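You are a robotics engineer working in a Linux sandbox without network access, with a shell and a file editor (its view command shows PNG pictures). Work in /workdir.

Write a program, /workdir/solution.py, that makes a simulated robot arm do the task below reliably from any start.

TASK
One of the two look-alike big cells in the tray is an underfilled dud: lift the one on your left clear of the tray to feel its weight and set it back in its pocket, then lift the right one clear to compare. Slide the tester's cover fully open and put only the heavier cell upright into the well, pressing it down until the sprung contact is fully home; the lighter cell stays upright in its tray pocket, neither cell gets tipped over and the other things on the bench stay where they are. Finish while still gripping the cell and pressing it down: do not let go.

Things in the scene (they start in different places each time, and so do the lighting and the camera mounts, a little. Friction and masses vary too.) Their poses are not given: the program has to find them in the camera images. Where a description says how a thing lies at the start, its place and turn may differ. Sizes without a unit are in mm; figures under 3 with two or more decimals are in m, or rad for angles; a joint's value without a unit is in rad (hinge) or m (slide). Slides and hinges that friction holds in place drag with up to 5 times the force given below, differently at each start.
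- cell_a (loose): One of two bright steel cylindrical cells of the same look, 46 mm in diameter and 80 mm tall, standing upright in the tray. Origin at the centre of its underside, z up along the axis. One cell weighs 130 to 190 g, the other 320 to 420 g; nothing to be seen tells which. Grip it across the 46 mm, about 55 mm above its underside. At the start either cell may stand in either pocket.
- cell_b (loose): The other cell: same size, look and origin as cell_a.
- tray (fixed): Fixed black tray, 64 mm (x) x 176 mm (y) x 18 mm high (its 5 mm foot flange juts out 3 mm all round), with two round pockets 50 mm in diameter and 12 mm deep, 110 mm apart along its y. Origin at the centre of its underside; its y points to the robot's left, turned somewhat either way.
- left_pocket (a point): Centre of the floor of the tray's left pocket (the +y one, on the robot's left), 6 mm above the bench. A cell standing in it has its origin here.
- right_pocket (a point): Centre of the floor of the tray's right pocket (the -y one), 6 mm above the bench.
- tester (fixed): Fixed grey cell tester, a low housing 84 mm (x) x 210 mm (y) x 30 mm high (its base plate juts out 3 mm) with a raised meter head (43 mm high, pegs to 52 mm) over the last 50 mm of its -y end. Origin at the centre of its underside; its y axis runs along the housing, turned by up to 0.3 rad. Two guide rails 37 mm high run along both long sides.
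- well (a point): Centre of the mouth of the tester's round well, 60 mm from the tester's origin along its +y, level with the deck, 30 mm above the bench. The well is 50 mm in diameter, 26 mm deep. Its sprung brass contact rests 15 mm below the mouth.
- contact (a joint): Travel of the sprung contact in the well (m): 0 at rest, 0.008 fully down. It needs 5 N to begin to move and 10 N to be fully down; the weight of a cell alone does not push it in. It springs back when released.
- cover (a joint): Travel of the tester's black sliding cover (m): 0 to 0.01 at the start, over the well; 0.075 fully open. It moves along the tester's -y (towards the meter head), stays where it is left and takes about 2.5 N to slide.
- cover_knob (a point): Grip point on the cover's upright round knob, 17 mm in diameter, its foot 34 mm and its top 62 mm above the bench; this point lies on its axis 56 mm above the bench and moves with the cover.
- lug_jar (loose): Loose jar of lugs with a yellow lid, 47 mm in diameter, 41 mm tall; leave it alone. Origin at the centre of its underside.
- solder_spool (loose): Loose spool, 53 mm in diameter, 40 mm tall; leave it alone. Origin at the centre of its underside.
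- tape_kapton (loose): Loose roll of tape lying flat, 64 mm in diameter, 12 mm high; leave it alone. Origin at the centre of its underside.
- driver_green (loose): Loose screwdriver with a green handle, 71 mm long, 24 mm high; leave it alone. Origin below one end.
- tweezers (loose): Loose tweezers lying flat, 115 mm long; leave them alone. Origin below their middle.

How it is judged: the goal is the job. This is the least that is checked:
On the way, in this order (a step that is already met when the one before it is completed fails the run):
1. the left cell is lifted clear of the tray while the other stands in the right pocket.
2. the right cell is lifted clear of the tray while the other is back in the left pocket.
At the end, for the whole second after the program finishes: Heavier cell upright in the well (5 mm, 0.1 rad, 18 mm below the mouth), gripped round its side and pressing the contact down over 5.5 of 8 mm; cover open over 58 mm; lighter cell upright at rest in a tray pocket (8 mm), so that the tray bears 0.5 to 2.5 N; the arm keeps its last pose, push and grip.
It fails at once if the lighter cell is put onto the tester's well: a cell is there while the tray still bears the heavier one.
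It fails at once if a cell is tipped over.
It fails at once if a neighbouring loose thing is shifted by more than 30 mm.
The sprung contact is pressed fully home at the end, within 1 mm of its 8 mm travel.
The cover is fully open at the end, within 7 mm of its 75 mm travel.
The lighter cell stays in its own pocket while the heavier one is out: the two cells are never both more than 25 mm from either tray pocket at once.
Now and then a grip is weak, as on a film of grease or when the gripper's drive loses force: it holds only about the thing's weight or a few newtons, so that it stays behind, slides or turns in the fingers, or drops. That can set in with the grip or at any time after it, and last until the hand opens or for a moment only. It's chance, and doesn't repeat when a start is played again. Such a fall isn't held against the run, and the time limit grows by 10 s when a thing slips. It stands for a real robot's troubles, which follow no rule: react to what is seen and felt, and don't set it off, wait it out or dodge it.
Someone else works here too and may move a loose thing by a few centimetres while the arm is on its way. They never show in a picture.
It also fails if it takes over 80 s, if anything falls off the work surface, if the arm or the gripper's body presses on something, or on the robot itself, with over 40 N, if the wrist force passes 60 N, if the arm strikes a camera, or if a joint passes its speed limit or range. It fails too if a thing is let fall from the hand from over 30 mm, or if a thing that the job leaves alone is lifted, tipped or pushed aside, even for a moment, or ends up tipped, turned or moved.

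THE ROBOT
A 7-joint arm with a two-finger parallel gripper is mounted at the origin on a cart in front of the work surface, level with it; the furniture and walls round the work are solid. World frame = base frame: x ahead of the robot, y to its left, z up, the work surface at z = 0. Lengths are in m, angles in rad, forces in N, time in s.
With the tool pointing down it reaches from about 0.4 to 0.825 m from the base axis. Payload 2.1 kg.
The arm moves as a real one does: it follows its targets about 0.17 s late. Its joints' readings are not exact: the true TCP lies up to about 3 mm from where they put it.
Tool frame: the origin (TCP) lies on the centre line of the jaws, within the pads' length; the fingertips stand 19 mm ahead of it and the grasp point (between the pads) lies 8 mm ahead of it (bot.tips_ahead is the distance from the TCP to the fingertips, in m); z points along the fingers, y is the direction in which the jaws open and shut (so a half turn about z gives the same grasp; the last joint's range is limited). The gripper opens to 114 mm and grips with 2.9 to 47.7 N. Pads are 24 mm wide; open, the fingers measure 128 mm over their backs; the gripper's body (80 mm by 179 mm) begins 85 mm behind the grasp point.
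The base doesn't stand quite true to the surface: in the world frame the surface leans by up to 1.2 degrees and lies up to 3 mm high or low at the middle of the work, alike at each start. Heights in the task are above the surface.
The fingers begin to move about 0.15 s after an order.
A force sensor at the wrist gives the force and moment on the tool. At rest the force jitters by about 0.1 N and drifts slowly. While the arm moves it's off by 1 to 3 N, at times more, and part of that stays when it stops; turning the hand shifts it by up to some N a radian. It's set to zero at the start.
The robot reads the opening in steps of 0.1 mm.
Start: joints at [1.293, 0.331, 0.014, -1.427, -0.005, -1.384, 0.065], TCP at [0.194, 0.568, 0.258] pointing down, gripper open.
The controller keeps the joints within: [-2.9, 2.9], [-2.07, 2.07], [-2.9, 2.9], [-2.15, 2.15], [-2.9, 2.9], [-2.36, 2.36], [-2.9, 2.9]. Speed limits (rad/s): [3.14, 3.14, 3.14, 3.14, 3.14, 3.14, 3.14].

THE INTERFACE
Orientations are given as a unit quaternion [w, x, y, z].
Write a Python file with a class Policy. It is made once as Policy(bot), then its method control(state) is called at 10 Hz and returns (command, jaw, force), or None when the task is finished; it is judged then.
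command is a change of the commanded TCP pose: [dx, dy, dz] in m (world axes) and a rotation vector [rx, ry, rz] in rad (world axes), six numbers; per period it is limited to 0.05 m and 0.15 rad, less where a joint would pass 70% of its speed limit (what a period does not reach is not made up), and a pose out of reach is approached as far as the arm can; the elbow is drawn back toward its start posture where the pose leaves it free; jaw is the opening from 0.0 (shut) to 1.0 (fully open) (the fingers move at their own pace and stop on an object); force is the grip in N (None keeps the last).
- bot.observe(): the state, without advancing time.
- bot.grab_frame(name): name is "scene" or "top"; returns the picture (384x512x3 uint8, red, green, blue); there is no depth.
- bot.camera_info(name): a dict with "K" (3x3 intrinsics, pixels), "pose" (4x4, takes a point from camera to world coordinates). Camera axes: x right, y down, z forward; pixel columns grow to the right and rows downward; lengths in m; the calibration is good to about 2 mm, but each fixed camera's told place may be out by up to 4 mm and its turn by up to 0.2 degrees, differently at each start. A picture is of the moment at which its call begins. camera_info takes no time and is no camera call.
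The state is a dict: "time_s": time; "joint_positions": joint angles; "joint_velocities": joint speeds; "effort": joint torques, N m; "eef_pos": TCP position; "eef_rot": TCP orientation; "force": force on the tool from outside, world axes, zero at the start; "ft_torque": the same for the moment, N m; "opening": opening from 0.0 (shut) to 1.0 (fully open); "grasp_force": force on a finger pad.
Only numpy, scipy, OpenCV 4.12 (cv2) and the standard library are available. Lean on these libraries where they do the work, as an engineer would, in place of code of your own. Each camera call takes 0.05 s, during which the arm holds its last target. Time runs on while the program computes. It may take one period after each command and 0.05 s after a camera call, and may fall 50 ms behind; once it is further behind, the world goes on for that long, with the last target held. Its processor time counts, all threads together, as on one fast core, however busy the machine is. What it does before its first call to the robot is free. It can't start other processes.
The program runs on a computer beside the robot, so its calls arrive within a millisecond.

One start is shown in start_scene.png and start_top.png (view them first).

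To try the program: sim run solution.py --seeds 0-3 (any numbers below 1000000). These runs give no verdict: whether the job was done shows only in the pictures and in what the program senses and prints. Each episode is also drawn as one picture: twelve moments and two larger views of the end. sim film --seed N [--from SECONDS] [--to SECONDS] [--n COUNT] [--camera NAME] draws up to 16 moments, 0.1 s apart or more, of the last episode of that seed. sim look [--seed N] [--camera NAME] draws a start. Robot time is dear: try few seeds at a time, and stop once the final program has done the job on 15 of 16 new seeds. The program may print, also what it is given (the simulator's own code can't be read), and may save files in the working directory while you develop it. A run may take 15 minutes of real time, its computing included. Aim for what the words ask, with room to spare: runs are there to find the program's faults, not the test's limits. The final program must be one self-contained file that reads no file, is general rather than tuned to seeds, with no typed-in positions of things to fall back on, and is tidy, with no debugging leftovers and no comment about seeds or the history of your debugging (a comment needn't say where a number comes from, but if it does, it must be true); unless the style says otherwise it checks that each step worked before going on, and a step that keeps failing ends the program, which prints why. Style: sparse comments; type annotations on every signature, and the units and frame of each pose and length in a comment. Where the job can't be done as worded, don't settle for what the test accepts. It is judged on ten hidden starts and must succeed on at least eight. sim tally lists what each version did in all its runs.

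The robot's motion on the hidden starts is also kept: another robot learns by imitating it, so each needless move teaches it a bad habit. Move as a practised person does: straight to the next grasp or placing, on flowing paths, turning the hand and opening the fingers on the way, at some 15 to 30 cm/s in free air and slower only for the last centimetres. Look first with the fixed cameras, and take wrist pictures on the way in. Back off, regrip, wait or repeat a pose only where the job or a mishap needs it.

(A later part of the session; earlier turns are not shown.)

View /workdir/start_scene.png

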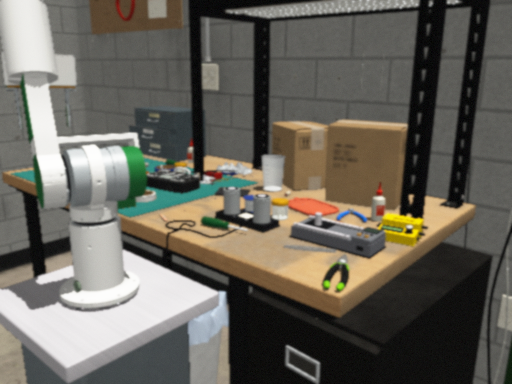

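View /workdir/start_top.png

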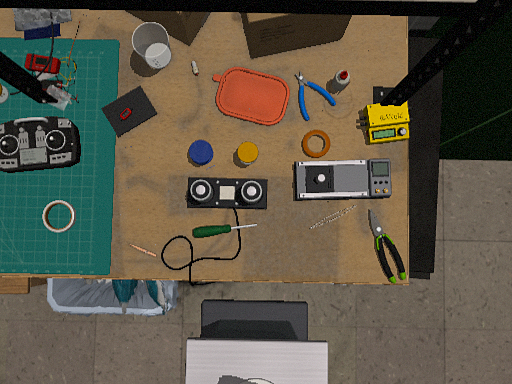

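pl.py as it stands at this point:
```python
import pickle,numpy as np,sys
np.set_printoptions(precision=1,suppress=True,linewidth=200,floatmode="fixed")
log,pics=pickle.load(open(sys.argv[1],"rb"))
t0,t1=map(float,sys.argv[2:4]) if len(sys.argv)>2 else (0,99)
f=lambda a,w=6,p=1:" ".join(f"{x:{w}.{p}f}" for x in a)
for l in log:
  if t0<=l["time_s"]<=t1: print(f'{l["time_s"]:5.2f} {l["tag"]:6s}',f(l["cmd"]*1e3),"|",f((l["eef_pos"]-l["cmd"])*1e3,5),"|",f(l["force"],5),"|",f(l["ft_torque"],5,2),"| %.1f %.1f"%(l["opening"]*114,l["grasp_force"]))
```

```bash
cd /workdir; python3 pl.py logs/7.pkl 3 8 | cut -c1-130; python3 pl.py logs/7.pkl 16 32| cut -c1-130
```

```bash
cd /workdir; python3 pl.py logs/8.pkl 3 8; python3 pl.py logs/8.pkl 21 24;python3 pl.py logs/9.pkl 19.3 21; python3 - <<'E'
import pickle,cv2,numpy as np
R=[]
for s in (8,9):
    log,p=pickle.load(open(f"logs/{s}.pkl","rb"))
    R.append(np.hstack([cv2.resize(p[-3][2][80:290,100:420],None,fx=2,fy=2),cv2.resize(p[-2][2][80:290,100:420],None,fx=2,fy=2),cv2.resize(p[-1][2][140:280,180:393],(640,420))]))
cv2.imwrite("T.png",np.vstack(R)[...,::-1])
E
```

View /workdir/T.png

```text
 3.05 grasp/close_   522.5  266.6   71.0 |  -0.2   0.4   0.1 |   0.0  -0.1   0.1 | -0.02  0.00  0.01 | 79.1 0.0
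 3.15 grasp/close_   522.5  266.6   71.0 |  -0.2   0.2  -0.4 |   0.1  -0.2  -0.1 | -0.01  0.02 -0.01 | 67.3 0.0
 3.25 grasp/close_   522.5  266.6   71.0 |  -0.3   0.0  -0.9 |  -0.1  -0.3  -0.1 | -0.01  0.01 -0.01 | 53.9 0.0
 3.35 grasp/close_   522.5  266.6   71.0 |  -0.1  -0.1  -1.1 |  -0.3  -0.0   1.7 | -0.01  0.04  0.00 | 46.1 6.0
 3.45 grasp/close_   522.5  266.6   71.0 |  -0.1  -0.1  -1.1 |  -0.3  -0.0   3.9 | -0.00  0.03  0.00 | 45.7 39.9
 3.55 weigh/glide    522.4  266.6   73.6 |   0.0  -0.1  -3.7 |  -0.3  -0.1   1.9 | -0.01 -0.01  0.02 | 45.7 39.9
 3.65 weigh/glide    522.4  266.6   81.2 |  -1.0  -0.4 -10.6 |  -0.4   0.1  -0.7 | -0.02  0.02 -0.00 | 46.8 0.1
 3.75 weigh/glide    522.4  266.5   90.4 |  -2.4  -1.5 -15.6 |  -0.4  -0.4  -0.5 | -0.05 -0.03 -0.01 | 47.4 0.2
 3.85 weigh/glide    522.4  266.5   99.7 |  -2.1  -1.5 -16.5 |  -0.1  -0.3   0.1 | -0.04 -0.03  0.01 | 47.5 0.2
 3.95 weigh/glide    522.4  266.5  107.3 |  -1.4  -0.8 -14.3 |  -0.2  -0.7   0.3 | -0.00  0.01  0.01 | 47.5 0.0
 4.05 weigh/glide    522.4  266.5  109.9 |  -0.7  -0.3  -8.4 |   0.6   0.5  -1.3 | -0.00 -0.03  0.01 | 45.0 39.9
 4.15 weigh/settle   522.4  266.5  109.9 |  -0.8  -0.3  -3.8 |  -0.7  -0.6  -1.1 | -0.03  0.02 -0.01 | 44.7 40.0
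 4.25 weigh/settle   522.4  266.5  109.9 |  -0.7  -0.2  -1.8 |  -0.2  -0.4  -1.6 | -0.02  0.01  0.01 | 44.7 40.0
 4.35 run/weigh      522.4  266.5  109.9 |  -0.7  -0.3  -1.2 |  -0.2  -0.2  -1.4 | -0.02  0.01  0.01 | 44.7 40.0
 4.45 run/weigh      522.4  266.5  109.9 |  -0.6  -0.2  -0.9 |  -0.0  -0.0  -1.6 | -0.01  0.01 -0.00 | 44.7 40.0
 4.55 run/weigh      522.4  266.5  109.9 |  -0.4  -0.2  -0.7 |  -0.0  -0.0  -1.4 | -0.01  0.01  0.00 | 44.7 40.0
 4.65 run/weigh      522.4  266.5  109.9 |  -0.2  -0.1  -0.5 |  -0.1  -0.0  -1.4 | -0.00 -0.00 -0.01 | 44.7 40.0
 4.75 set_do/glide   522.4  266.5  107.0 |  -0.0   0.0   2.5 |  -0.0   0.0  -1.3 | -0.01 -0.01  0.00 | 44.7 40.0
 4.85 set_do/glide   522.4  266.5   98.7 |   0.7   0.5  10.7 |  -0.3   0.0  -1.2 | -0.01  0.04 -0.01 | 44.7 40.0
 4.95 set_do/glide   522.4  266.6   89.2 |   1.9   1.0  16.4 |  -0.1  -0.3  -0.6 | -0.05  0.03  0.00 | 44.7 40.0
 5.05 set_do/glide   522.4  266.6   83.9 |   2.0   1.0  16.0 |  -1.4   0.6  16.3 |  0.07  0.10 -0.01 | 44.8 40.1
 5.15 weigh/set_do   522.4  266.6   97.4 |   2.0   1.1   2.3 |  -6.4  -1.8  28.8 | -0.44  1.43 -0.00 | 44.8 40.0
 5.25 let_go/releas  524.4  267.7   99.7 |  -0.1  -0.0   0.2 |  -2.4  -0.8  15.2 | -0.18  0.43 -0.00 | 44.8 40.0
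 5.35 let_go/releas  524.4  267.7   99.7 |  -0.6   0.8  -0.4 |  -0.6   0.1  -1.1 |  0.10  0.06  0.04 | 47.8 0.0
 5.45 let_go/releas  524.4  267.7   99.7 |  -0.2  -0.5  -0.7 |   0.6   0.4  -0.7 |  0.01 -0.05  0.00 | 59.5 0.0
 5.55 reach_/glide   524.2  267.6   96.1 |  -0.4  -0.4   2.8 |  -0.4   0.2   0.0 | -0.02  0.03 -0.02 | 72.8 0.0
 5.65 reach_/glide   523.4  267.2   85.3 |   0.7   0.3  12.0 |  -0.3  -0.3   0.3 | -0.03  0.02 -0.02 | 80.8 0.0
 5.75 reach_/glide   522.7  266.8   74.6 |   2.8   1.6  16.3 |  -0.2   0.1   0.8 | -0.01 -0.00 -0.00 | 81.9 0.0
 5.85 reach_/glide   522.4  266.6   71.0 |   1.4   0.8   9.9 |  -0.7  -0.2   0.5 | -0.02  0.04 -0.01 | 82.0 0.0
 5.95 close_/settle  522.4  266.6   71.0 |   0.3   0.3   3.2 |  -0.9  -0.3  -0.4 | -0.03  0.02  0.01 | 82.0 0.0
 6.05 grasp/close_   522.4  266.6   71.0 |   0.1   0.1   0.7 |  -0.1  -0.0  -0.1 | -0.00  0.02  0.01 | 82.0 0.0
 6.15 grasp/close_   522.4  266.6   71.0 |   0.0   0.0  -0.0 |  -0.0   0.1   0.2 |  0.00  0.01 -0.00 | 79.1 0.0
 6.25 grasp/close_   522.4  266.6   71.0 |  -0.0  -0.0  -0.2 |  -0.2   0.1   0.3 | -0.02  0.01  0.00 | 67.3 0.0
 6.35 grasp/close_   522.4  266.6   71.0 |  -0.1  -0.1  -0.4 |  -0.1  -0.1   0.3 | -0.01  0.02  0.01 | 53.9 0.0
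 6.45 grasp/close_   522.4  266.6   71.0 |   0.0  -0.3  -0.5 |  -0.2  -0.1   1.2 | -0.07  0.03 -0.01 | 46.1 6.0
 6.55 grasp/close_   522.4  266.6   71.0 |   0.0  -0.3  -0.5 |  -0.2  -0.2   2.1 | -0.05 -0.00  0.00 | 45.7 39.9
 6.65 weigh/glide    522.5  266.5   73.7 |  -0.0  -0.2  -3.1 |  -0.1  -0.1   2.7 | -0.06 -0.01  0.00 | 45.7 39.9
 6.75 weigh/glide    522.5  266.4   81.4 |  -0.4  -0.3 -10.8 |   0.7  -0.3  -1.0 | -0.05 -0.28 -0.01 | 45.7 39.9
 6.85 weigh/glide    522.5  266.4   90.8 |  -1.1  -1.9 -16.7 |   2.6  -0.4  -2.3 |  0.06 -0.68 -0.00 | 45.7 39.9
 6.95 weigh/glide    522.5  266.4  100.1 |  -2.1  -1.5 -17.3 |  -0.0  -0.6  -0.8 | -0.11 -0.05 -0.00 | 45.7 39.9
 7.05 weigh/glide    522.5  266.4  107.9 |  -4.8  -1.4 -15.8 |  -1.5  -0.1  -1.1 | -0.05  0.05 -0.01 | 45.7 39.9
 7.15 weigh/glide    522.5  266.4  110.5 |  -0.9   0.4  -9.3 |  -0.5  -0.2  -0.7 |  0.02 -0.01 -0.00 | 45.7 39.9
 7.25 weigh/settle   522.5  266.4  110.5 |  -0.4   0.1  -3.6 |  -0.3  -0.3  -1.0 | -0.03  0.01 -0.01 | 45.7 39.9
 7.35 weigh/settle   522.5  266.4  110.5 |  -0.4   0.0  -1.5 |   0.2   0.3  -1.4 | -0.02  0.01 -0.01 | 45.7 39.9
 7.45 run/weigh      522.5  266.4  110.5 |  -0.5  -0.1  -1.0 |  -0.1  -0.0  -1.3 | -0.02  0.00 -0.01 | 45.7 39.9
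 7.55 run/weigh      522.5  266.4  110.5 |  -0.4  -0.2  -0.9 |  -0.1  -0.1  -1.4 | -0.00  0.02  0.00 | 45.7 39.9
 7.65 run/weigh      522.5  266.4  110.5 |  -0.4  -0.1  -0.7 |   0.0   0.1  -1.4 |  0.00  0.00  0.01 | 45.7 39.9
 7.75 run/weigh      522.5  266.4  110.5 |  -0.3  -0.1  -0.6 |   0.1   0.1  -1.3 | -0.01  0.02 -0.01 | 45.7 39.9
 7.85 set_do/glide   522.5  266.4  107.7 |  -0.3  -0.1   2.3 |   0.1   0.2  -1.3 | -0.01  0.00 -0.01 | 45.7 39.9
 7.95 set_do/glide   522.5  266.4   99.4 |   0.5   0.3  10.6 |  -0.4   0.0  -1.3 | -0.02  0.02  0.00 | 45.7 39.9
16.00 slide_/close_  430.4  -19.7   64.0 |   0.3   0.3   0.5 |  -0.7   0.5   0.3 | -0.01  0.03 -0.00 | 47.1 0.0
16.10 slide_/close_  430.4  -19.7   64.0 |   0.5   0.1   0.1 |  -0.8   0.2   0.3 | -0.01  0.02 -0.01 | 35.3 0.0
16.20 slide_/close_  430.4  -19.7   64.0 |  -0.7  -0.1  -0.1 |  -0.4  -1.1   0.1 | -0.14  0.06  0.01 | 22.0 0.0
16.30 slide_/close_  430.4  -19.7   64.0 |  -2.7  -0.3  -0.4 |  -3.6   0.3   4.0 | -0.02  0.66 -0.00 | 17.0 6.0
16.40 slide_/close_  430.4  -19.7   64.0 |  -2.7  -0.3  -0.4 |  -4.2   0.5   5.1 |  0.08  0.76  0.01 | 16.4 40.0
16.50 open_c/slide_  428.4  -23.4   64.2 |  -0.7   3.4  -0.6 |  -4.6   0.9   6.6 |  0.12  0.85 -0.01 | 16.4 40.0
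16.60 open_c/slide_  429.7  -29.3   64.5 |  -2.1   9.2  -1.0 |  -4.3   3.0   9.1 |  0.57  0.80 -0.01 | 16.4 40.0
16.70 open_c/slide_  432.1  -38.0   64.9 |  -4.0  15.8  -2.0 |  -1.4   5.5   1.2 |  0.99  0.24 -0.00 | 17.0 3.1
16.80 open_c/slide_  434.8  -46.6   64.9 |  -4.6  17.4  -2.1 |   0.2   5.3  -0.1 |  1.03 -0.02 -0.01 | 17.0 2.9
16.90 open_c/slide_  437.7  -55.1   64.9 |  -3.9  14.1  -1.4 |  -1.1  -0.5   0.2 | -0.04  0.03  0.01 | 9.0 0.0
17.00 step_a/releas  433.8  -41.0   63.5 |   1.7 -13.3   0.7 |  -0.3  -0.5   0.0 | -0.05  0.01 -0.00 | 1.0 0.0
17.10 step_a/releas  433.8  -41.0   63.5 |  -0.0 -11.1   0.5 |   0.0   3.3  -0.6 |  0.25  0.02  0.00 | 3.4 0.0
17.20 step_a/releas  433.8  -41.0   63.5 |   1.9  -1.8  -0.4 |  -0.0   2.4   0.6 |  0.17  0.02 -0.00 | 15.1 0.0
17.30 step_a/releas  433.8  -41.0   63.5 |   1.8  -1.4  -0.8 |  -0.4   0.2   0.5 | -0.02  0.04 -0.00 | 28.5 0.0
17.40 step_a/glide   433.8  -41.0   66.4 |   0.9  -1.3  -3.5 |  -0.8   0.1   0.0 | -0.00  0.04 -0.01 | 42.0 0.0
17.50 step_a/glide   433.8  -41.0   75.0 |  -0.4  -1.3 -10.4 |  -0.7  -0.2  -1.0 | -0.04  0.01 -0.00 | 55.6 0.0
17.60 step_a/glide   433.8  -41.0   89.3 |  -3.1  -0.3 -19.6 |  -0.9  -0.2  -0.7 | -0.01  0.05 -0.01 | 69.1 0.0
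17.70 step_a/glide   433.8  -41.0  109.1 |  -3.6   0.7 -27.7 |  -0.6   0.3  -0.6 | -0.00  0.04 -0.00 | 79.9 0.0
17.80 step_a/glide   433.8  -39.4  127.0 |  -1.3  -0.7 -29.2 |  -0.2   0.5  -0.4 | -0.03  0.04 -0.01 | 81.8 0.0
17.90 step_a/glide   433.6  -32.9  140.9 |  -0.3  -6.1 -25.5 |  -0.1   0.4  -0.1 | -0.02  0.03 -0.01 | 82.0 0.0
18.00 step_a/glide   433.4  -21.7  149.2 |  -0.3 -14.1 -18.6 |   0.4  -0.2   1.1 | -0.05  0.03 -0.02 | 82.0 0.0
18.10 step_a/glide   433.1   -6.0  152.8 |  -0.2 -21.8 -11.0 |  -0.2   0.3  -0.3 | -0.03  0.04  0.00 | 82.0 0.0
18.20 step_a/glide   432.6   15.1  153.0 |   0.0 -30.2  -4.6 |   0.1  -0.5   0.4 | -0.04  0.02  0.02 | 82.0 0.0
18.30 step_a/glide   432.0   41.4  153.0 |   0.3 -39.5  -1.8 |  -0.8  -0.9  -0.0 | -0.03  0.02  0.00 | 82.0 0.0
18.40 step_a/glide   431.5   68.8  153.0 |   1.4 -43.8  -0.5 |  -0.2   0.3   0.4 | -0.03  0.02  0.00 | 82.0 0.0
18.50 step_a/glide   430.9   94.5  153.0 |   1.1 -42.9  -0.6 |   0.0  -0.2   0.5 | -0.03  0.01 -0.02 | 82.0 0.0
18.60 step_a/glide   430.5  114.6  153.0 |   0.6 -34.2   0.3 |  -0.2   0.1  -0.7 | -0.04  0.03 -0.01 | 82.0 0.0
18.70 step_a/glide   430.2  128.9  153.0 |   0.2 -26.0   0.8 |  -0.8   1.0  -0.2 | -0.01  0.05 -0.00 | 82.0 0.0
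18.80 step_a/glide   430.0  137.5  153.0 |  -0.3 -17.2   0.9 |   0.2   1.0   0.4 |  0.03  0.05  0.02 | 82.0 0.0
18.90 step_a/glide   429.9  140.4  153.0 |  -0.6  -8.4   0.8 |  -1.1   0.6   0.4 |  0.02  0.03  0.01 | 82.0 0.0
19.05 open_c/slide_  429.9  137.5  152.3 |  -0.6   1.3   0.9 |  -0.5   0.3  -0.4 |  0.01  0.02  0.00 | 82.0 0.0
19.15 open_c/slide_  430.0  129.0  150.2 |  -0.7   9.7   2.4 |  -0.2   0.2  -0.3 | -0.00  0.04  0.01 | 82.0 0.0
19.25 open_c/slide_  430.0  114.8  146.6 |   1.3  19.4   5.6 |  -0.3   0.6   0.8 |  0.05 -0.00  0.00 | 82.0 0.0
19.35 open_c/slide_  430.1   95.0  141.7 |   1.3  27.7   7.3 |  -0.3   1.3  -0.0 |  0.04  0.04  0.01 | 82.0 0.0
19.45 open_c/slide_  430.1   69.7  135.3 |   1.3  35.8   9.0 |  -1.3   0.5  -0.1 |  0.03  0.02 -0.00 | 82.0 0.0
19.55 open_c/slide_  430.2   42.8  128.6 |   1.6  40.5  10.5 |  -0.5   0.6  -0.1 |  0.03  0.05 -0.01 | 82.0 0.0
19.65 open_c/slide_  430.3   19.2  122.7 |   1.8  39.0  10.3 |  -0.4   0.3   0.0 |  0.00  0.04  0.01 | 82.0 0.0
19.75 open_c/slide_  430.3    1.7  115.7 |   2.0  31.0  11.2 |  -0.4  -0.2   0.8 | -0.00  0.03  0.01 | 82.0 0.0
19.85 open_c/slide_  430.4  -10.3  105.0 |   1.6  20.2  15.1 |   0.1   0.8   0.3 | -0.05  0.02  0.00 | 82.0 0.0
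19.95 open_c/slide_  430.4  -17.5   90.1 |   1.4  11.9  20.7 |  -0.8  -0.1   1.0 | -0.03  0.02  0.00 | 79.1 0.0
20.05 open_c/slide_  430.4  -19.6   75.7 |   1.5   5.0  22.6 |  -0.3   0.2   0.4 | -0.04  0.03 -0.00 | 67.3 0.0
20.15 open_c/slide_  430.4  -19.7   66.9 |   1.5   2.0  17.8 |  -0.6   1.7   0.8 | -0.02  0.02 -0.01 | 54.4 0.0
20.25 open_c/slide_  430.4  -19.7   64.0 |   0.9  -0.3   9.8 |  -0.3   0.8  -0.0 | -0.02  0.04 -0.02 | 50.5 0.0
20.35 close_/settle  430.4  -19.7   64.0 |   0.4  -0.4   3.5 |  -0.9   0.5  -0.2 | -0.03  0.03 -0.00 | 50.1 0.0
20.45 slide_/close_  430.4  -19.7   64.0 |   0.3  -0.4   1.0 |  -0.8   0.1   0.1 | -0.01  0.05 -0.01 | 50.0 0.0
20.55 slide_/close_  430.4  -19.7   64.0 |   0.2  -0.4   0.2 |  -0.6   0.2   0.2 | -0.01  0.03  0.01 | 47.1 0.0
20.65 slide_/close_  430.4  -19.7   64.0 |   0.1  -0.4  -0.1 |  -0.6   0.3   0.4 | -0.01  0.04 -0.00 | 35.3 0.0
20.75 slide_/close_  430.4  -19.7   64.0 |  -0.2  -0.4  -0.2 |   1.2   0.9   0.2 | -0.09  0.33 -0.02 | 22.0 2.2
20.85 slide_/close_  430.4  -19.7   64.0 |  -2.8  -0.3  -0.4 |  -1.4   0.5   2.4 |  0.03  0.17  0.00 | 17.0 6.0
20.95 slide_/close_  430.4  -19.7   64.0 |  -2.7  -0.3  -0.4 |  -2.8   0.7   3.1 |  0.09  0.45  0.00 | 16.4 40.0
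21.05 open_c/slide_  428.5  -23.4   64.1 |  -0.8   3.4  -0.5 |  -4.3   1.0   6.3 |  0.16  0.74 -0.01 | 16.4 40.0
21.15 open_c/slide_  429.9  -29.2   64.4 |  -2.3   9.2  -0.8 |  -4.0   2.4   8.6 |  0.51  0.71  0.01 | 16.4 40.0
21.25 open_c/slide_  432.3  -37.9   64.7 |  -4.7  17.6  -1.2 |  -4.0   8.1  10.8 |  1.60  0.74  0.02 | 16.4 40.0
21.35 open_c/slide_  435.0  -46.5   65.1 |  -6.8  24.2  -1.6 |  -5.7  12.4  11.8 |  2.34  1.06 -0.04 | 16.4 40.0
21.45 open_c/slide_  437.5  -55.1   65.5 |  -7.3  26.1  -1.9 |  -5.6  12.1  11.2 |  2.37  1.03 -0.07 | 16.4 40.0
21.55 open_c/slide_  440.1  -63.8   65.9 |  -7.5  26.8  -2.3 |  -5.5  12.1   9.3 |  2.38  0.98 -0.06 | 16.4 40.0
21.65 open_c/slide_  442.7  -72.4   66.3 |  -7.6  27.2  -2.6 |  -5.0  12.3   8.3 |  2.39  0.91 -0.07 | 16.4 40.0
21.75 open_c/slide_  445.3  -81.0   66.7 |  -7.8  27.5  -2.9 |  -4.8  12.1   7.2 |  2.39  0.88 -0.08 | 16.4 40.0
21.85 open_c/slide_  447.7  -88.7   67.0 |  -7.7  26.9  -3.1 |  -4.9  12.1   7.8 |  2.39  0.84 -0.09 | 16.4 40.0
21.95 open_c/slide_  449.5  -94.3   67.3 |  -7.0  24.7  -3.3 |  -5.2  12.3   5.9 |  2.37  0.79 -0.07 | 16.4 40.0
22.05 open_c/slide_  450.6  -98.0   67.6 |  -6.2  21.9  -3.5 |  -4.3  11.3   5.8 |  2.36  0.74 -0.08 | 16.4 40.0
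22.15 open_c/slide_  451.2 -100.1   67.8 |  -5.4  19.2  -3.7 |  -4.3  11.8   4.1 |  2.32  0.67 -0.07 | 16.4 40.0
22.25 open_c/slide_  451.7 -101.8   68.0 |  -5.1  17.9  -3.8 |  -3.8  11.8   3.9 |  2.33  0.64 -0.07 | 16.4 40.0
22.35 open_c/slide_  452.3 -103.5   68.1 |  -5.3  18.8  -3.9 |  -4.7  14.2   5.1 |  2.77  0.76 -0.08 | 16.4 40.0
22.45 open_c/slide_  452.8 -105.2   68.3 |  -5.8  20.4  -4.1 |  -5.3  16.5   5.9 |  3.29  0.91 -0.09 | 16.4 40.0
22.55 open_c/slide_  453.3 -107.0   68.5 |  -6.3  22.0  -4.4 |  -6.2  18.6   6.6 |  3.73  1.02 -0.09 | 16.4 40.0
22.65 open_c/releas  447.0  -85.0   64.2 |   0.0  -0.0   0.0 |  -6.5  18.3   6.9 |  3.66  1.12 -0.08 | 16.4 40.0
22.75 open_c/releas  447.0  -85.0   64.2 |   2.0  -2.7  -0.7 |  -0.7  -0.7  -0.4 | -0.11  0.05  0.02 | 19.5 0.0
22.85 open_c/releas  447.0  -85.0   64.2 |   1.4  -2.8  -1.4 |  -0.9   0.7   0.1 | -0.03  0.05 -0.00 | 31.2 0.0
23.00 reach_/glide   447.0  -85.0   67.0 |  -0.7  -0.5  -4.1 |  -0.9   0.1  -0.1 | -0.02  0.03  0.01 | 51.2 0.0
23.10 reach_/glide   447.0  -85.0   75.7 |   0.6  -1.9 -10.7 |   0.4   0.3  -0.7 | -0.02 -0.07  0.00 | 64.8 0.0
23.20 reach_/glide   447.0  -84.9   90.1 |  -3.7  -1.0 -19.8 |  -0.2   1.1  -0.4 | -0.01  0.05  0.01 | 77.8 0.0
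23.30 reach_/glide   447.7  -82.1  106.8 |  -3.4  -3.4 -24.9 |  -1.1  -0.2  -1.0 | -0.03  0.02 -0.01 | 81.5 0.0
23.40 reach_/glide   449.4  -74.6  118.6 |  -1.7  -9.3 -21.9 |  -0.3   0.0  -0.3 | -0.03 -0.00 -0.02 | 82.0 0.0
23.50 reach_/glide   452.3  -62.1  125.8 |  -3.7 -17.5 -15.8 |  -0.6  -0.5  -0.6 | -0.06  0.06  0.01 | 82.0 0.0
23.60 reach_/glide   456.1  -45.4  128.0 |  -5.3 -24.2  -8.4 |  -0.5  -0.1   1.2 | -0.06  0.02 -0.00 | 82.0 0.0
23.70 reach_/glide   461.3  -23.1  128.0 |  -6.8 -31.8  -3.3 |  -0.8  -0.4   0.4 | -0.05  0.03  0.01 | 82.0 0.0
23.80 reach_/glide   467.4    3.3  128.0 |  -8.4 -39.0  -1.2 |  -0.8  -0.1  -1.0 | -0.04  0.03  0.01 | 82.0 0.0
23.90 reach_/glide   473.6   30.1  128.0 |  -8.8 -42.1   0.7 |  -0.4   0.0  -0.6 | -0.04  0.03 -0.00 | 82.0 0.0
24.00 reach_/glide   479.7   56.8  128.0 |  -8.8 -42.9   1.2 |  -0.4   0.8  -0.6 | -0.01  0.04 -0.00 | 82.0 0.0
24.10 reach_/glide   485.9   83.5  128.0 |  -8.8 -43.2   1.4 |  -0.2  -0.6  -0.1 | -0.01  0.02 -0.00 | 82.0 0.0
24.20 reach_/glide   491.6  108.0  128.0 |  -8.3 -41.1   1.5 |   0.1  -0.2   1.2 |  0.00  0.04 -0.00 | 82.0 0.0
24.30 reach_/glide   495.9  126.9  127.2 |  -6.8 -34.6   2.3 |   0.6   0.2   1.8 | -0.00  0.02  0.00 | 82.0 0.0
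24.40 reach_/glide   499.3  141.3  121.8 |  -5.7 -25.7   7.0 |  -0.8   1.0   0.7 |  0.09  0.05 -0.00 | 82.0 0.0
24.50 reach_/glide   501.4  150.7  111.6 |  -4.3 -18.3  13.7 |  -0.4   0.9   0.6 |  0.02  0.03 -0.01 | 82.0 0.0
24.60 reach_/glide   502.5  155.2   96.9 |  -2.6 -10.6  20.2 |  -0.9   0.4   0.2 |  0.02  0.02 -0.01 | 82.0 0.0
24.70 reach_/glide   502.6  155.7   82.5 |   0.2  -3.7  23.1 |  -1.3  -0.1   0.8 | -0.02  0.05  0.00 | 82.0 0.0
24.80 reach_/glide   502.6  155.7   73.9 |   1.5  -0.7  18.1 |  -0.7   0.4   0.3 |  0.01  0.03  0.01 | 82.0 0.0
24.90 reach_/glide   502.6  155.7   71.0 |   0.9  -0.6   9.6 |  -0.8  -0.1  -0.3 | -0.01  0.03 -0.01 | 82.0 0.0
25.05 close_/settle  502.6  155.7   71.0 |   0.7  -1.6   1.7 |  -1.1  -0.2  -0.4 | -0.04  0.03 -0.01 | 82.0 0.0
25.15 grasp/close_   502.6  155.7   71.0 |   0.4  -0.5   0.3 |  -0.8   0.4   0.2 | -0.01  0.02  0.01 | 82.0 0.0
25.25 grasp/close_   502.6  155.7   71.0 |   0.2   0.1  -0.1 |  -0.6   0.4   0.4 | -0.00  0.02  0.01 | 79.1 0.0
25.35 grasp/close_   502.6  155.7   71.0 |   0.0   0.2  -0.2 |  -0.5   0.3   0.3 | -0.00  0.03  0.01 | 67.3 0.0
25.45 grasp/close_   502.6  155.7   71.0 |  -0.1   0.1  -0.3 |  -0.5   0.3   0.5 | -0.00  0.03 -0.01 | 53.9 0.0
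25.55 grasp/close_   502.6  155.7   71.0 |  -0.0   0.1  -0.3 |  -0.9   0.1   1.4 |  0.01  0.02 -0.01 | 46.0 6.0
25.65 grasp/close_   502.6  155.7   71.0 |  -0.0   0.1  -0.3 |  -0.7   0.2   1.3 |  0.00  0.03 -0.00 | 45.5 40.0
25.75 carry/glide    502.6  155.8   74.0 |  -0.0   0.1  -3.3 |   0.1   0.6   0.8 |  0.06 -0.11 -0.00 | 45.5 40.0
25.85 carry/glide    502.6  155.8   83.2 |  -0.5  -0.1 -12.4 |   2.6   1.1  -4.1 |  0.21 -0.78 -0.00 | 45.5 40.0
25.95 carry/glide    502.6  155.8   98.3 |  -0.7   0.3 -22.6 |   3.4   2.1  -5.8 |  0.43 -1.15  0.01 | 45.5 40.0
26.05 carry/glide    501.7  154.0  113.8 |  -4.2   0.4 -26.2 |  -0.7   1.3  -4.4 |  0.05  0.07 -0.01 | 45.5 40.0
26.15 carry/glide    497.6  145.6  123.9 |  -0.7   7.0 -22.3 |  -0.3  -0.5  -3.7 | -0.03  0.03 -0.01 | 45.5 40.0
26.25 carry/glide    490.4  130.8  129.0 |   7.6  19.8 -13.3 |  -0.2   0.2  -3.9 |  0.06 -0.08  0.01 | 45.5 40.0
26.35 carry/glide    480.5  110.3  129.7 |  13.8  30.2  -4.3 |  -0.8   1.2  -2.2 |  0.10  0.06  0.01 | 45.5 40.0
26.45 carry/glide    470.0   88.6  129.7 |  16.6  33.1  -0.5 |  -0.8   0.8  -4.2 |  0.00  0.06 -0.01 | 45.5 40.0
26.55 carry/glide    459.5   66.8  129.7 |  16.9  33.3   0.4 |   0.4   0.1  -4.4 |  0.02  0.02 -0.00 | 45.5 40.0
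26.65 carry/glide    448.9   45.1  129.7 |  17.3  32.9   0.8 |  -0.2   0.1  -2.0 | -0.01  0.01 -0.00 | 45.5 40.0
26.75 carry/glide    438.4   23.5  129.6 |  17.5  31.9   1.0 |  -0.6   0.1  -3.4 | -0.03  0.00  0.00 | 45.5 40.0
26.85 carry/glide    429.8    5.7  126.6 |  15.6  28.1   3.9 |  -1.1   1.0  -2.9 | -0.04  0.03  0.00 | 45.5 40.0
26.95 carry/glide    424.5   -5.3  118.7 |  11.3  19.9   9.9 |  -0.6  -1.1  -4.2 | -0.09  0.03 -0.00 | 45.5 40.0
27.05 carry/glide    422.7   -9.0  108.2 |   4.3   8.8  14.7 |  -1.4  -0.6  -3.3 | -0.07  0.21  0.01 | 45.5 40.0
27.15 carry/glide    422.6   -9.2  102.7 |   1.1  -0.4  12.8 |  -0.5  -2.3  -3.5 | -0.25  0.04 -0.00 | 45.5 40.0
27.25 load/insert    422.6   -9.2  102.7 |  -0.0   0.2   5.6 |  -0.2  -0.1  -4.4 | -0.08  0.04 -0.02 | 45.5 40.0
27.35 load/insert    422.6   -9.2  102.7 |   0.6   3.5   1.9 |  -0.5   2.9  -4.2 |  0.40  0.05  0.00 | 45.5 40.0
27.45 load/insert    422.6   -9.2  100.1 |   2.1   1.1   3.1 |   0.1   0.1  -4.2 | -0.07 -0.09 -0.01 | 46.1 2.9
27.55 load/insert    422.6   -9.2   98.7 |   0.9   0.6   2.5 |  -0.5   0.1  -4.0 | -0.03  0.06  0.00 | 46.1 2.9
27.65 load/insert    422.6   -9.2   96.7 |   0.5   0.2   2.6 |  -0.7   0.1  -4.0 | -0.02  0.03  0.01 | 46.1 2.9
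27.75 load/insert    422.6   -9.2   94.8 |   0.4   0.1   2.6 |  -0.7   0.1  -3.7 | -0.01  0.01 -0.00 | 46.1 2.9
27.85 load/insert    422.6   -9.2   92.9 |   0.1  -0.0   2.5 |  -0.3   0.1  -3.5 | -0.02  0.02  0.00 | 46.1 2.9
27.95 load/insert    422.6   -9.2   90.9 |   0.1  -0.3   2.8 |  -0.4  -0.7  -1.4 | -0.12  0.04  0.01 | 46.1 2.9
28.05 load/insert    422.6   -9.2   89.2 |   1.1  -1.8   3.5 |  -0.7  -0.5   1.0 | -0.25  0.04 -0.00 | 46.1 2.9
28.15 load/insert    422.6   -9.2   88.2 |   1.9  -3.8   3.3 |   0.2  -1.7   2.1 | -0.40 -0.18 -0.01 | 46.1 2.9
28.25 load/insert    422.6   -9.2   87.0 |   2.4  -4.8   3.5 |   1.8  -1.5   4.7 | -0.56 -0.43 -0.02 | 46.2 2.9
28.35 insert/press   422.6   -9.2   86.4 |   2.2  -4.1   2.7 |   2.6  -2.3   4.3 | -0.56 -0.57 -0.03 | 46.2 2.9
28.45 insert/press   422.6   -9.2   85.0 |   1.7  -2.8   2.7 |   2.4  -2.3   4.2 | -0.53 -0.66 -0.03 | 46.2 2.9
28.55 insert/press   422.6   -9.2   83.5 |   1.5  -1.7   2.6 |   2.7  -1.9   4.3 | -0.49 -0.76 -0.03 | 46.2 2.9
28.65 insert/press   422.6   -9.2   81.9 |   1.3  -1.0   2.6 |   3.4  -1.6   4.1 | -0.48 -0.86 -0.03 | 46.2 2.9
28.75 insert/press   422.6   -9.2   80.2 |   1.3  -0.5   2.6 |   4.1  -1.8   4.3 | -0.42 -0.97 -0.01 | 46.2 2.9
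28.85 insert/press   422.6   -9.2   78.4 |   1.5  -0.4   2.7 |   4.2  -1.4   3.7 | -0.43 -1.02 -0.01 | 46.2 2.8
28.95 insert/press   422.6   -9.2   76.7 |   1.6  -0.1   2.7 |   4.8  -1.9   2.3 | -0.37 -1.02 -0.01 | 46.0 2.8
29.05 let_go/releas  424.2   -9.2   79.4 |   0.2  -0.7  -1.7 |   5.2  -3.2   1.5 | -0.83 -1.26  0.03 | 44.8 39.8
29.15 let_go/releas  424.2   -9.2   79.4 |  -3.9   2.1  -2.8 |  -0.8  -1.4  -0.2 | -0.16  0.04  0.01 | 47.9 0.0
29.25 let_go/releas  424.2   -9.2   79.4 |  -3.7   6.8  -3.5 |   2.2   1.4  -0.9 |  0.10 -0.22 -0.02 | 59.6 0.0
29.35 close_/settle  424.2   -9.2   79.4 |  -5.3   3.3  -3.4 |  -0.5   0.3   0.1 |  0.00  0.03 -0.00 | 72.9 0.0
29.45 close_/settle  424.2   -9.2   79.4 |  -4.3   2.8  -3.0 |  -0.5   0.9   0.3 |  0.01  0.02 -0.01 | 80.8 0.0
29.55 close_/settle  424.2   -9.2   79.4 |  -1.5   1.6  -2.2 |  -0.1   0.3   0.2 | -0.02 -0.00  0.00 | 81.9 0.0
29.65 grasp/close_   424.2   -9.2   79.4 |  -0.9   0.9  -1.7 |  -1.1   0.1   0.1 |  0.00  0.05  0.00 | 82.0 0.0
29.75 grasp/close_   424.2   -9.2   79.4 |  -0.5   0.4  -1.4 |  -0.8   0.3  -0.1 |  0.00  0.03  0.01 | 79.1 0.0
29.85 grasp/close_   424.2   -9.2   79.4 |  -0.2   0.2  -1.2 |  -0.9   0.3   0.0 | -0.01  0.03 -0.01 | 67.3 0.0
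29.95 grasp/close_   424.2   -9.2   79.4 |  -0.1   0.1  -1.1 |  -0.8   0.4   0.1 | -0.00  0.04  0.00 | 53.9 0.0
30.05 grasp/close_   424.2   -9.2   79.4 |  -1.4  -0.1  -1.1 |  -0.7   0.3  -0.2 | -0.02  0.04 -0.00 | 46.0 6.0
30.15 grasp/close_   424.2   -9.2   79.4 |  -1.4  -0.1  -1.0 |  -0.9   0.2  -1.4 | -0.03  0.03  0.01 | 45.5 40.0
30.25 load/insert    422.9   -9.6   75.7 |  -0.1   0.4   2.7 |  -0.9   0.3  -1.9 | -0.02  0.06 -0.00 | 45.5 40.0
30.35 load/insert    422.9   -9.6   72.4 |   1.1   0.0   5.9 |  -1.2   0.1   0.7 | -0.00  0.23 -0.00 | 45.5 39.9
30.45 load/insert    422.9   -9.6   72.3 |   1.8  -0.2   4.3 |  -1.0   0.6   2.3 |  0.01  0.23 -0.01 | 45.5 39.9
30.55 load/insert    422.9   -9.6   70.7 |   1.8  -0.2   4.2 |  -0.7   0.8   3.3 |  0.05  0.18 -0.02 | 45.5 39.9
30.65 insert/press   422.9   -9.6   70.7 |   1.8  -0.2   2.4 |  -0.2   1.0   4.3 |  0.06  0.09 -0.00 | 45.5 39.9
30.75 insert/press   422.9   -9.6   69.0 |   1.8  -0.2   2.9 |  -0.8   0.8   5.3 |  0.05  0.06 -0.02 | 45.5 39.9
30.85 insert/press   422.9   -9.6   67.7 |   1.8  -0.2   2.8 |  -0.2   0.4   6.0 |  0.06  0.07 -0.01 | 45.5 39.9
30.95 insert/press   422.9   -9.6   66.3 |   1.8  -0.2   3.9 |  -1.0   0.6  14.7 |  0.03  0.29 -0.03 | 45.5 39.9
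31.05 insert/press   422.9   -9.6   65.9 |   1.9  -0.3   4.2 |  -2.6   1.3  22.0 |  0.17  0.70 -0.04 | 45.5 39.9
31.15 insert/press   422.9   -9.6   65.9 |   1.9  -0.3   4.2 |  -3.7   1.5  24.9 |  0.15  0.93 -0.03 | 45.5 39.9
31.25 insert/press   422.9   -9.6   65.9 |   1.9  -0.3   4.2 |  -4.1   1.7  25.6 |  0.17  1.02 -0.05 | 45.5 39.9
31.35 insert/press   422.9   -9.6   65.9 |   2.0  -0.3   4.2 |  -4.1   1.7  25.9 |  0.17  1.05 -0.03 | 45.5 39.9
```

```text
 3.02 grasp/close_   426.9  174.2   71.0 |   0.2   0.1   0.5 |   1.5  -0.8   0.0 | -0.01  0.01  0.03 | 79.1 0.0
 3.12 grasp/close_   426.9  174.2   71.0 |   0.1   0.1   0.1 |   1.6  -0.9   0.2 | -0.01  0.02  0.02 | 67.3 0.0
 3.22 grasp/close_   426.9  174.2   71.0 |  -0.1   0.1  -0.2 |   1.6  -0.5   0.1 | -0.02 -0.00  0.03 | 53.9 0.0
 3.32 grasp/close_   426.9  174.2   71.0 |   0.2   0.2  -0.2 |   2.1  -0.4   0.5 | -0.02 -0.04  0.05 | 46.0 6.0
 3.42 grasp/close_   426.9  174.2   71.0 |   0.2   0.2  -0.2 |   1.9  -0.6   1.1 | -0.03 -0.03  0.05 | 45.5 40.0
 3.52 weigh/glide    427.2  174.3   73.7 |  -0.3  -0.0  -3.0 |   1.5  -0.7   0.5 |  0.02 -0.10  0.03 | 46.8 0.4
 3.62 weigh/glide    427.2  174.4   81.5 |  -1.1  -0.6 -10.6 |   3.1  -0.1  -1.0 |  0.06 -0.22  0.05 | 47.4 0.5
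 3.72 weigh/glide    427.2  174.4   90.9 |  -2.9  -1.7 -16.1 |   2.4  -0.3  -0.9 |  0.03 -0.15  0.03 | 47.5 0.4
 3.82 weigh/glide    427.2  174.4  100.3 |  -1.9  -1.3 -16.8 |   2.7  -0.5  -0.7 |  0.01 -0.06  0.02 | 47.5 0.0
 3.92 weigh/glide    427.2  174.4  108.1 |  -1.5  -0.5 -15.2 |   3.2   0.1  -5.7 |  0.04 -0.18  0.02 | 45.3 40.1
 4.02 weigh/glide    427.2  174.4  110.8 |  -1.7  -0.5  -9.8 |   1.8  -0.1  -3.4 | -0.00 -0.01  0.03 | 45.3 40.0
 4.12 weigh/settle   427.2  174.4  110.8 |  -1.4  -0.5  -4.4 |   1.6  -0.7  -4.1 |  0.01  0.01  0.02 | 45.3 40.0
 4.22 weigh/settle   427.2  174.4  110.8 |  -0.9  -0.6  -2.0 |   1.5  -0.3  -4.1 | -0.03  0.01  0.01 | 45.3 40.0
 4.32 weigh/settle   427.2  174.4  110.8 |  -0.9  -0.7  -1.2 |   1.9  -0.6  -4.0 | -0.04 -0.00  0.03 | 45.3 40.0
 4.42 run/weigh      427.2  174.4  110.8 |  -0.8  -0.2  -0.8 |   1.9  -0.4  -4.0 | -0.02  0.02  0.01 | 45.3 40.0
 4.52 run/weigh      427.2  174.4  110.8 |  -0.7   0.0  -0.7 |   1.8  -0.6  -4.1 | -0.03  0.00  0.03 | 45.3 40.0
 4.62 run/weigh      427.2  174.4  110.8 |  -0.5   0.0  -0.6 |   1.8  -0.4  -3.9 | -0.03  0.01  0.02 | 45.3 40.0
 4.72 run/weigh      427.2  174.4  110.8 |  -0.3   0.0  -0.4 |   1.8  -0.6  -4.0 | -0.02  0.00  0.03 | 45.3 40.0
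 4.82 set_do/glide   427.2  174.4  107.9 |  -0.1   0.0   2.5 |   1.8  -0.3  -4.0 | -0.02 -0.01  0.03 | 45.3 40.0
 4.92 set_do/glide   427.2  174.4   99.6 |   0.5   0.3  10.6 |   1.5  -0.3  -3.4 | -0.04  0.02  0.02 | 45.3 40.0
 5.02 set_do/glide   427.2  174.4   90.1 |   2.3   0.9  15.5 |   1.5  -1.2  -3.4 | -0.04  0.01  0.03 | 45.3 40.0
 5.12 set_do/glide   427.2  174.4   84.8 |   2.7   0.8  16.6 |  -3.9  -0.9  29.2 |  0.00  0.76  0.04 | 45.3 40.2
 5.22 weigh/set_do   427.2  174.4   98.8 |   2.9   1.0   2.4 |  -8.0  -2.4  36.1 | -0.41  1.91  0.03 | 45.3 40.2
 5.32 let_go/releas  430.0  175.4  101.2 |   0.0  -0.3   0.2 |  -3.5  -1.6  20.7 | -0.14  0.91  0.05 | 45.3 40.1
 5.42 let_go/releas  430.0  175.4  101.2 |  -0.9   0.3  -0.2 |   1.4  -0.6  -1.8 | -0.00  0.06  0.03 | 48.2 0.2
 5.52 let_go/releas  430.0  175.4  101.2 |  -1.7  -0.3  -0.3 |   1.1  -0.9  -0.8 | -0.05  0.16  0.01 | 60.0 0.4
 5.62 reach_/glide   430.0  175.4  104.1 |  -1.5  -1.2  -3.3 |   1.4  -1.0  -0.3 | -0.04  0.04  0.03 | 73.4 0.0
 5.72 reach_/glide   429.9  175.4  112.7 |  -0.4  -0.6 -11.0 |   1.5  -0.6  -0.8 | -0.01  0.02  0.03 | 80.9 0.0
 5.82 reach_/glide   429.6  175.2  123.2 |   0.5  -0.0 -16.0 |   2.0  -0.1  -0.4 | -0.00  0.01  0.03 | 81.9 0.0
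 5.92 reach_/glide   428.6  174.9  127.6 |   1.4   0.2 -11.7 |   1.6  -0.8   0.6 | -0.03  0.00  0.02 | 82.0 0.0
 6.02 reach_/glide   427.8  174.5  123.4 |   1.9   0.3  -0.7 |   1.9  -0.8   0.6 | -0.02  0.00  0.03 | 82.0 0.0
 6.12 reach_/glide   427.4  174.4  112.9 |   1.4   0.6  10.7 |   1.7  -0.8   0.1 | -0.03  0.04  0.03 | 82.0 0.0
 6.22 reach_/glide   427.2  174.3   96.9 |   2.8   1.3  22.1 |   1.0  -0.3   0.7 | -0.01  0.02  0.02 | 82.0 0.0
 6.32 reach_/glide   427.2  174.3   82.5 |   2.1   1.2  23.6 |   2.5   0.1  -0.5 | -0.03  0.02  0.01 | 82.0 0.0
 6.42 reach_/glide   427.2  174.3   73.9 |   1.1   0.8  18.2 |   1.8  -1.0  -0.1 | -0.02  0.02  0.02 | 82.0 0.0
 6.52 reach_/glide   427.2  174.3   71.0 |   0.9   0.6  10.0 |   1.8  -0.9  -0.1 | -0.02  0.02  0.04 | 82.0 0.0
 6.62 close_/settle  427.2  174.3   71.0 |   0.4   0.3   3.6 |   1.9   0.2  -0.2 | -0.03  0.01  0.02 | 82.0 0.0
 6.72 grasp/close_   427.2  174.3   71.0 |   0.2   0.1   1.0 |   1.9  -0.7  -0.0 | -0.01  0.01  0.03 | 82.0 0.0
 6.82 grasp/close_   427.2  174.3   71.0 |   0.2   0.1   0.2 |   1.8  -0.7  -0.0 | -0.02  0.03  0.04 | 79.1 0.0
 6.92 grasp/close_   427.2  174.3   71.0 |   0.1   0.0  -0.1 |   1.8  -0.5   0.1 | -0.02  0.01  0.03 | 67.3 0.0
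 7.02 grasp/close_   427.2  174.3   71.0 |  -0.0  -0.1  -0.2 |   1.8  -0.5  -0.1 | -0.03  0.00  0.02 | 53.9 0.0
 7.12 grasp/close_   427.2  174.3   71.0 |   0.2   0.1  -0.3 |   2.1  -0.1   0.2 | -0.00 -0.12  0.02 | 46.0 6.0
 7.22 grasp/close_   427.2  174.3   71.0 |   0.3   0.1  -0.3 |   2.0  -0.4   0.4 |  0.01 -0.07  0.02 | 45.5 40.0
 7.32 weigh/glide    427.5  174.4   73.7 |  -0.0  -0.0  -2.9 |   2.6  -0.3   0.1 |  0.02 -0.18  0.02 | 45.5 40.0
 7.42 weigh/glide    427.5  174.4   81.5 |  -1.4  -0.5 -10.7 |   2.7  -0.0  -2.5 |  0.09 -0.28  0.04 | 45.5 40.0
 7.52 weigh/glide    427.5  174.4   90.9 |  -1.5  -1.0 -16.2 |   5.2   0.5  -4.5 |  0.23 -0.82  0.02 | 45.5 40.0
 7.62 weigh/glide    427.5  174.4  100.3 |  -2.6  -1.3 -17.1 |   2.1  -0.6  -3.6 | -0.02 -0.07  0.04 | 45.5 40.0
 7.72 weigh/glide    427.5  174.4  108.1 |  -5.8  -2.2 -16.2 |   0.0  -0.3  -4.3 | -0.06  0.17  0.00 | 45.5 40.0
 7.82 weigh/glide    427.5  174.4  110.7 |  -1.4  -0.5  -9.5 |   1.9  -0.3  -2.5 | -0.03  0.00  0.02 | 45.5 40.0
 7.92 weigh/settle   427.5  174.4  110.7 |  -0.4   0.1  -3.7 |   1.6  -0.9  -3.8 | -0.04  0.03  0.03 | 45.5 40.0
21.12 close_/settle  426.4  174.7   71.0 |   0.7  -1.0   2.2 |   0.1  -0.2  -0.6 | -0.02  0.03 -0.01 | 82.0 0.0
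21.22 grasp/close_   426.4  174.7   71.0 |   0.5  -0.7   0.7 |   0.7  -0.7  -0.0 | -0.03  0.01  0.01 | 82.0 0.0
21.32 grasp/close_   426.4  174.7   71.0 |   0.4  -0.5   0.1 |   0.5  -0.4   0.0 | -0.03  0.03  0.01 | 79.1 0.0
21.42 grasp/close_   426.4  174.7   71.0 |   0.2  -0.5  -0.1 |   0.6  -0.4  -0.1 | -0.02 -0.00 -0.00 | 67.3 0.0
21.52 grasp/close_   426.4  174.7   71.0 |   0.1  -0.5  -0.3 |   0.4  -0.4  -0.1 | -0.02  0.01  0.01 | 53.9 0.0
21.62 grasp/close_   426.4  174.7   71.0 |   0.4  -0.4  -0.3 |   0.8  -0.9  -0.2 | -0.13 -0.16 -0.01 | 46.1 6.0
21.72 grasp/close_   426.4  174.7   71.0 |   0.4  -0.4  -0.3 |   0.5  -0.5   0.3 | -0.05 -0.13  0.00 | 46.0 39.9
21.82 carry/glide    426.8  174.5   73.9 |  -0.3  -0.2  -3.3 |   0.7  -0.3   0.6 |  0.01 -0.10  0.01 | 46.0 0.3
21.92 carry/glide    426.8  174.4   82.8 |  -1.2  -0.7 -11.8 |   2.3  -0.8  -1.1 | -0.09 -0.43  0.01 | 46.0 0.9
22.02 carry/glide    426.7  174.3   97.4 |  -3.5  -1.1 -22.1 |   2.4  -0.4  -5.7 | -0.06 -0.38 -0.01 | 46.0 3.0
22.12 carry/glide    426.7  174.3  118.0 |  -3.8  -0.5 -30.6 |  -0.2  -0.9  -1.8 | -0.01  0.01 -0.00 | 46.0 0.1
22.22 carry/glide    426.7  174.3  140.4 |  -1.9   0.5 -34.7 |   1.0  -1.1  -1.2 | -0.03 -0.11  0.00 | 47.5 0.3
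22.32 carry/glide    426.8  171.4  157.2 |  -1.9   3.6 -31.2 |   0.5  -0.6  -0.1 | -0.01  0.00  0.01 | 47.5 0.0
22.42 set_do/glide   425.1  175.0  122.5 |   0.7  -0.5  19.2 |   0.2  -0.1   2.3 | -0.04  0.01  0.00 | 44.6 0.0
22.52 carry/set_do   425.1  175.0  139.2 |   1.8  -0.1  -2.4 |   0.6   0.4  -1.1 | -0.04 -0.01  0.01 | 32.8 0.0
22.62 step_a/releas  426.9  174.8  136.8 |  -2.1  -0.8  -1.2 |   0.6  -0.3   0.1 | -0.02  0.01  0.02 | 19.5 0.0
22.72 step_a/releas  426.9  174.8  136.8 |  -2.0  -0.7  -1.3 |   0.5  -0.3  -0.6 | -0.00  0.02  0.01 | 15.6 0.0
22.82 step_a/releas  426.9  174.8  136.8 |  -1.6  -0.0  -1.0 |   0.2  -0.6   0.1 | -0.03  0.02 -0.01 | 27.4 0.0
22.92 step_a/releas  426.9  174.8  136.8 |  -1.2   0.3  -0.7 |   0.3  -0.4   0.2 | -0.01  0.00 -0.01 | 40.8 0.0
23.02 step_a/releas  426.9  174.8  136.8 |  -0.9   0.3  -0.5 |   0.4  -0.3   0.1 | -0.03  0.02  0.00 | 54.3 0.0
23.12 step_a/glide   426.9  175.2  139.6 |  -0.7  -0.2  -3.1 |   0.3  -0.3   0.3 | -0.01  0.01  0.00 | 67.8 0.0
23.22 step_a/glide   426.9  179.9  146.3 |  -0.7  -4.8  -8.7 |   0.3  -0.5   0.0 | -0.02  0.01 -0.00 | 79.4 0.0
23.32 step_a/glide   426.9  192.9  151.3 |  -0.3 -15.6  -9.9 |   0.3  -1.3  -0.5 | -0.05 -0.02 -0.01 | 81.6 0.0
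23.42 step_a/glide   426.9  212.5  153.0 |   0.1 -27.5  -6.1 |   0.5  -0.9   0.1 | -0.05  0.01  0.01 | 82.0 0.0
23.52 step_a/glide   426.9  237.7  153.0 |   0.1 -38.5  -1.1 |   0.1  -1.8   0.3 | -0.11  0.05  0.01 | 82.0 0.0
23.62 step_a/glide   426.9  264.8  153.0 |   0.2 -43.1   0.6 |   0.3  -0.2   0.3 | -0.05  0.01  0.01 | 82.0 0.0
23.72 step_a/glide   426.9  289.9  153.0 |  -0.5 -40.9   1.0 |   0.1  -0.4   0.1 | -0.03  0.02  0.01 | 82.0 0.0
23.82 step_a/glide   426.9  309.6  153.0 |   0.1 -32.0   1.1 |   2.6   0.3  -0.6 |  0.10 -0.03  0.03 | 82.0 0.0
23.92 step_a/glide   426.9  323.6  153.0 |  -0.3 -24.6   1.1 |   0.3  -0.6  -0.3 |  0.00  0.01  0.02 | 82.0 0.0
19.30 carry/glide    475.2   32.4  178.3 | -15.6  37.3  -0.1 |   0.5   0.3  -2.3 | -0.03  0.00 -0.01 | 45.7 39.9
19.40 carry/glide    484.0    9.8  178.3 | -15.5  37.4  -0.1 |  -0.1  -0.1  -2.8 | -0.01 -0.00 -0.01 | 45.7 39.9
19.50 carry/glide    492.9  -12.7  178.3 | -15.4  37.5  -0.1 |   0.4   0.4  -3.6 | -0.02 -0.01 -0.00 | 45.7 39.9
19.60 carry/glide    501.3  -34.4  178.3 | -15.0  36.7  -0.0 |  -0.9  -0.6  -3.4 | -0.03 -0.00 -0.00 | 45.7 39.9
19.70 carry/glide    507.8  -50.9  175.9 | -12.9  30.7   2.2 |   0.6   0.3  -3.8 | -0.04 -0.03  0.01 | 45.7 39.9
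19.80 carry/glide    512.6  -63.2  168.0 | -10.6  23.3   8.9 |   0.4   0.3   0.2 | -0.05  0.03 -0.01 | 46.8 0.0
19.90 carry/glide    515.3  -70.1  155.4 |  -6.8  15.5  17.0 |   0.1  -0.5   0.5 | -0.07  0.01 -0.01 | 47.4 0.0
20.00 carry/glide    516.1  -72.3  137.3 |  -3.1   7.6  25.3 |  -0.4  -0.4   0.2 | -0.03  0.02 -0.02 | 47.5 0.0
20.10 carry/glide    516.1  -72.3  119.5 |   0.9   1.4  29.1 |   0.3   0.0  -0.8 | -0.03  0.01 -0.00 | 47.5 0.0
20.20 carry/glide    516.1  -72.3  107.9 |   1.4  -0.4  24.0 |   0.6  -0.1  -0.1 | -0.03  0.00 -0.02 | 44.6 0.0
20.30 carry/glide    516.1  -72.3  102.3 |   1.5  -0.9  15.6 |  -0.0   0.1  -0.8 | -0.04  0.00  0.00 | 32.8 0.0
20.40 step_a/releas  517.6  -73.2  117.9 |  -1.0   0.4  -8.4 |  -0.3   0.3  -1.0 | -0.02  0.01 -0.01 | 19.5 0.0
20.50 step_a/releas  517.6  -73.2  117.9 |  -2.2   0.4  -7.6 |   0.1  -0.2  -0.3 | -0.02  0.02 -0.01 | 15.6 0.0
20.60 step_a/releas  517.6  -73.2  117.9 |  -2.7   0.1  -4.7 |   0.0   0.1  -0.3 | -0.01  0.01 -0.01 | 27.4 0.0
20.70 step_a/releas  517.6  -73.2  117.9 |  -0.8  -0.1  -2.7 |   0.6   0.0   0.0 | -0.03 -0.02  0.00 | 40.8 0.0
20.80 step_a/releas  517.6  -73.2  117.9 |  -0.7  -0.1  -1.7 |   0.1  -0.0  -0.3 | -0.03  0.01 -0.02 | 54.3 0.0
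20.90 step_a/glide   517.6  -73.1  120.8 |  -0.6  -0.2  -3.9 |   0.2  -0.2  -0.1 | -0.02 -0.02 -0.01 | 67.8 0.0
21.00 step_a/glide   517.6  -71.8  129.6 |  -0.7  -1.3 -10.3 |  -0.0  -0.5  -0.9 | -0.03  0.01 -0.01 | 79.4 0.0
```

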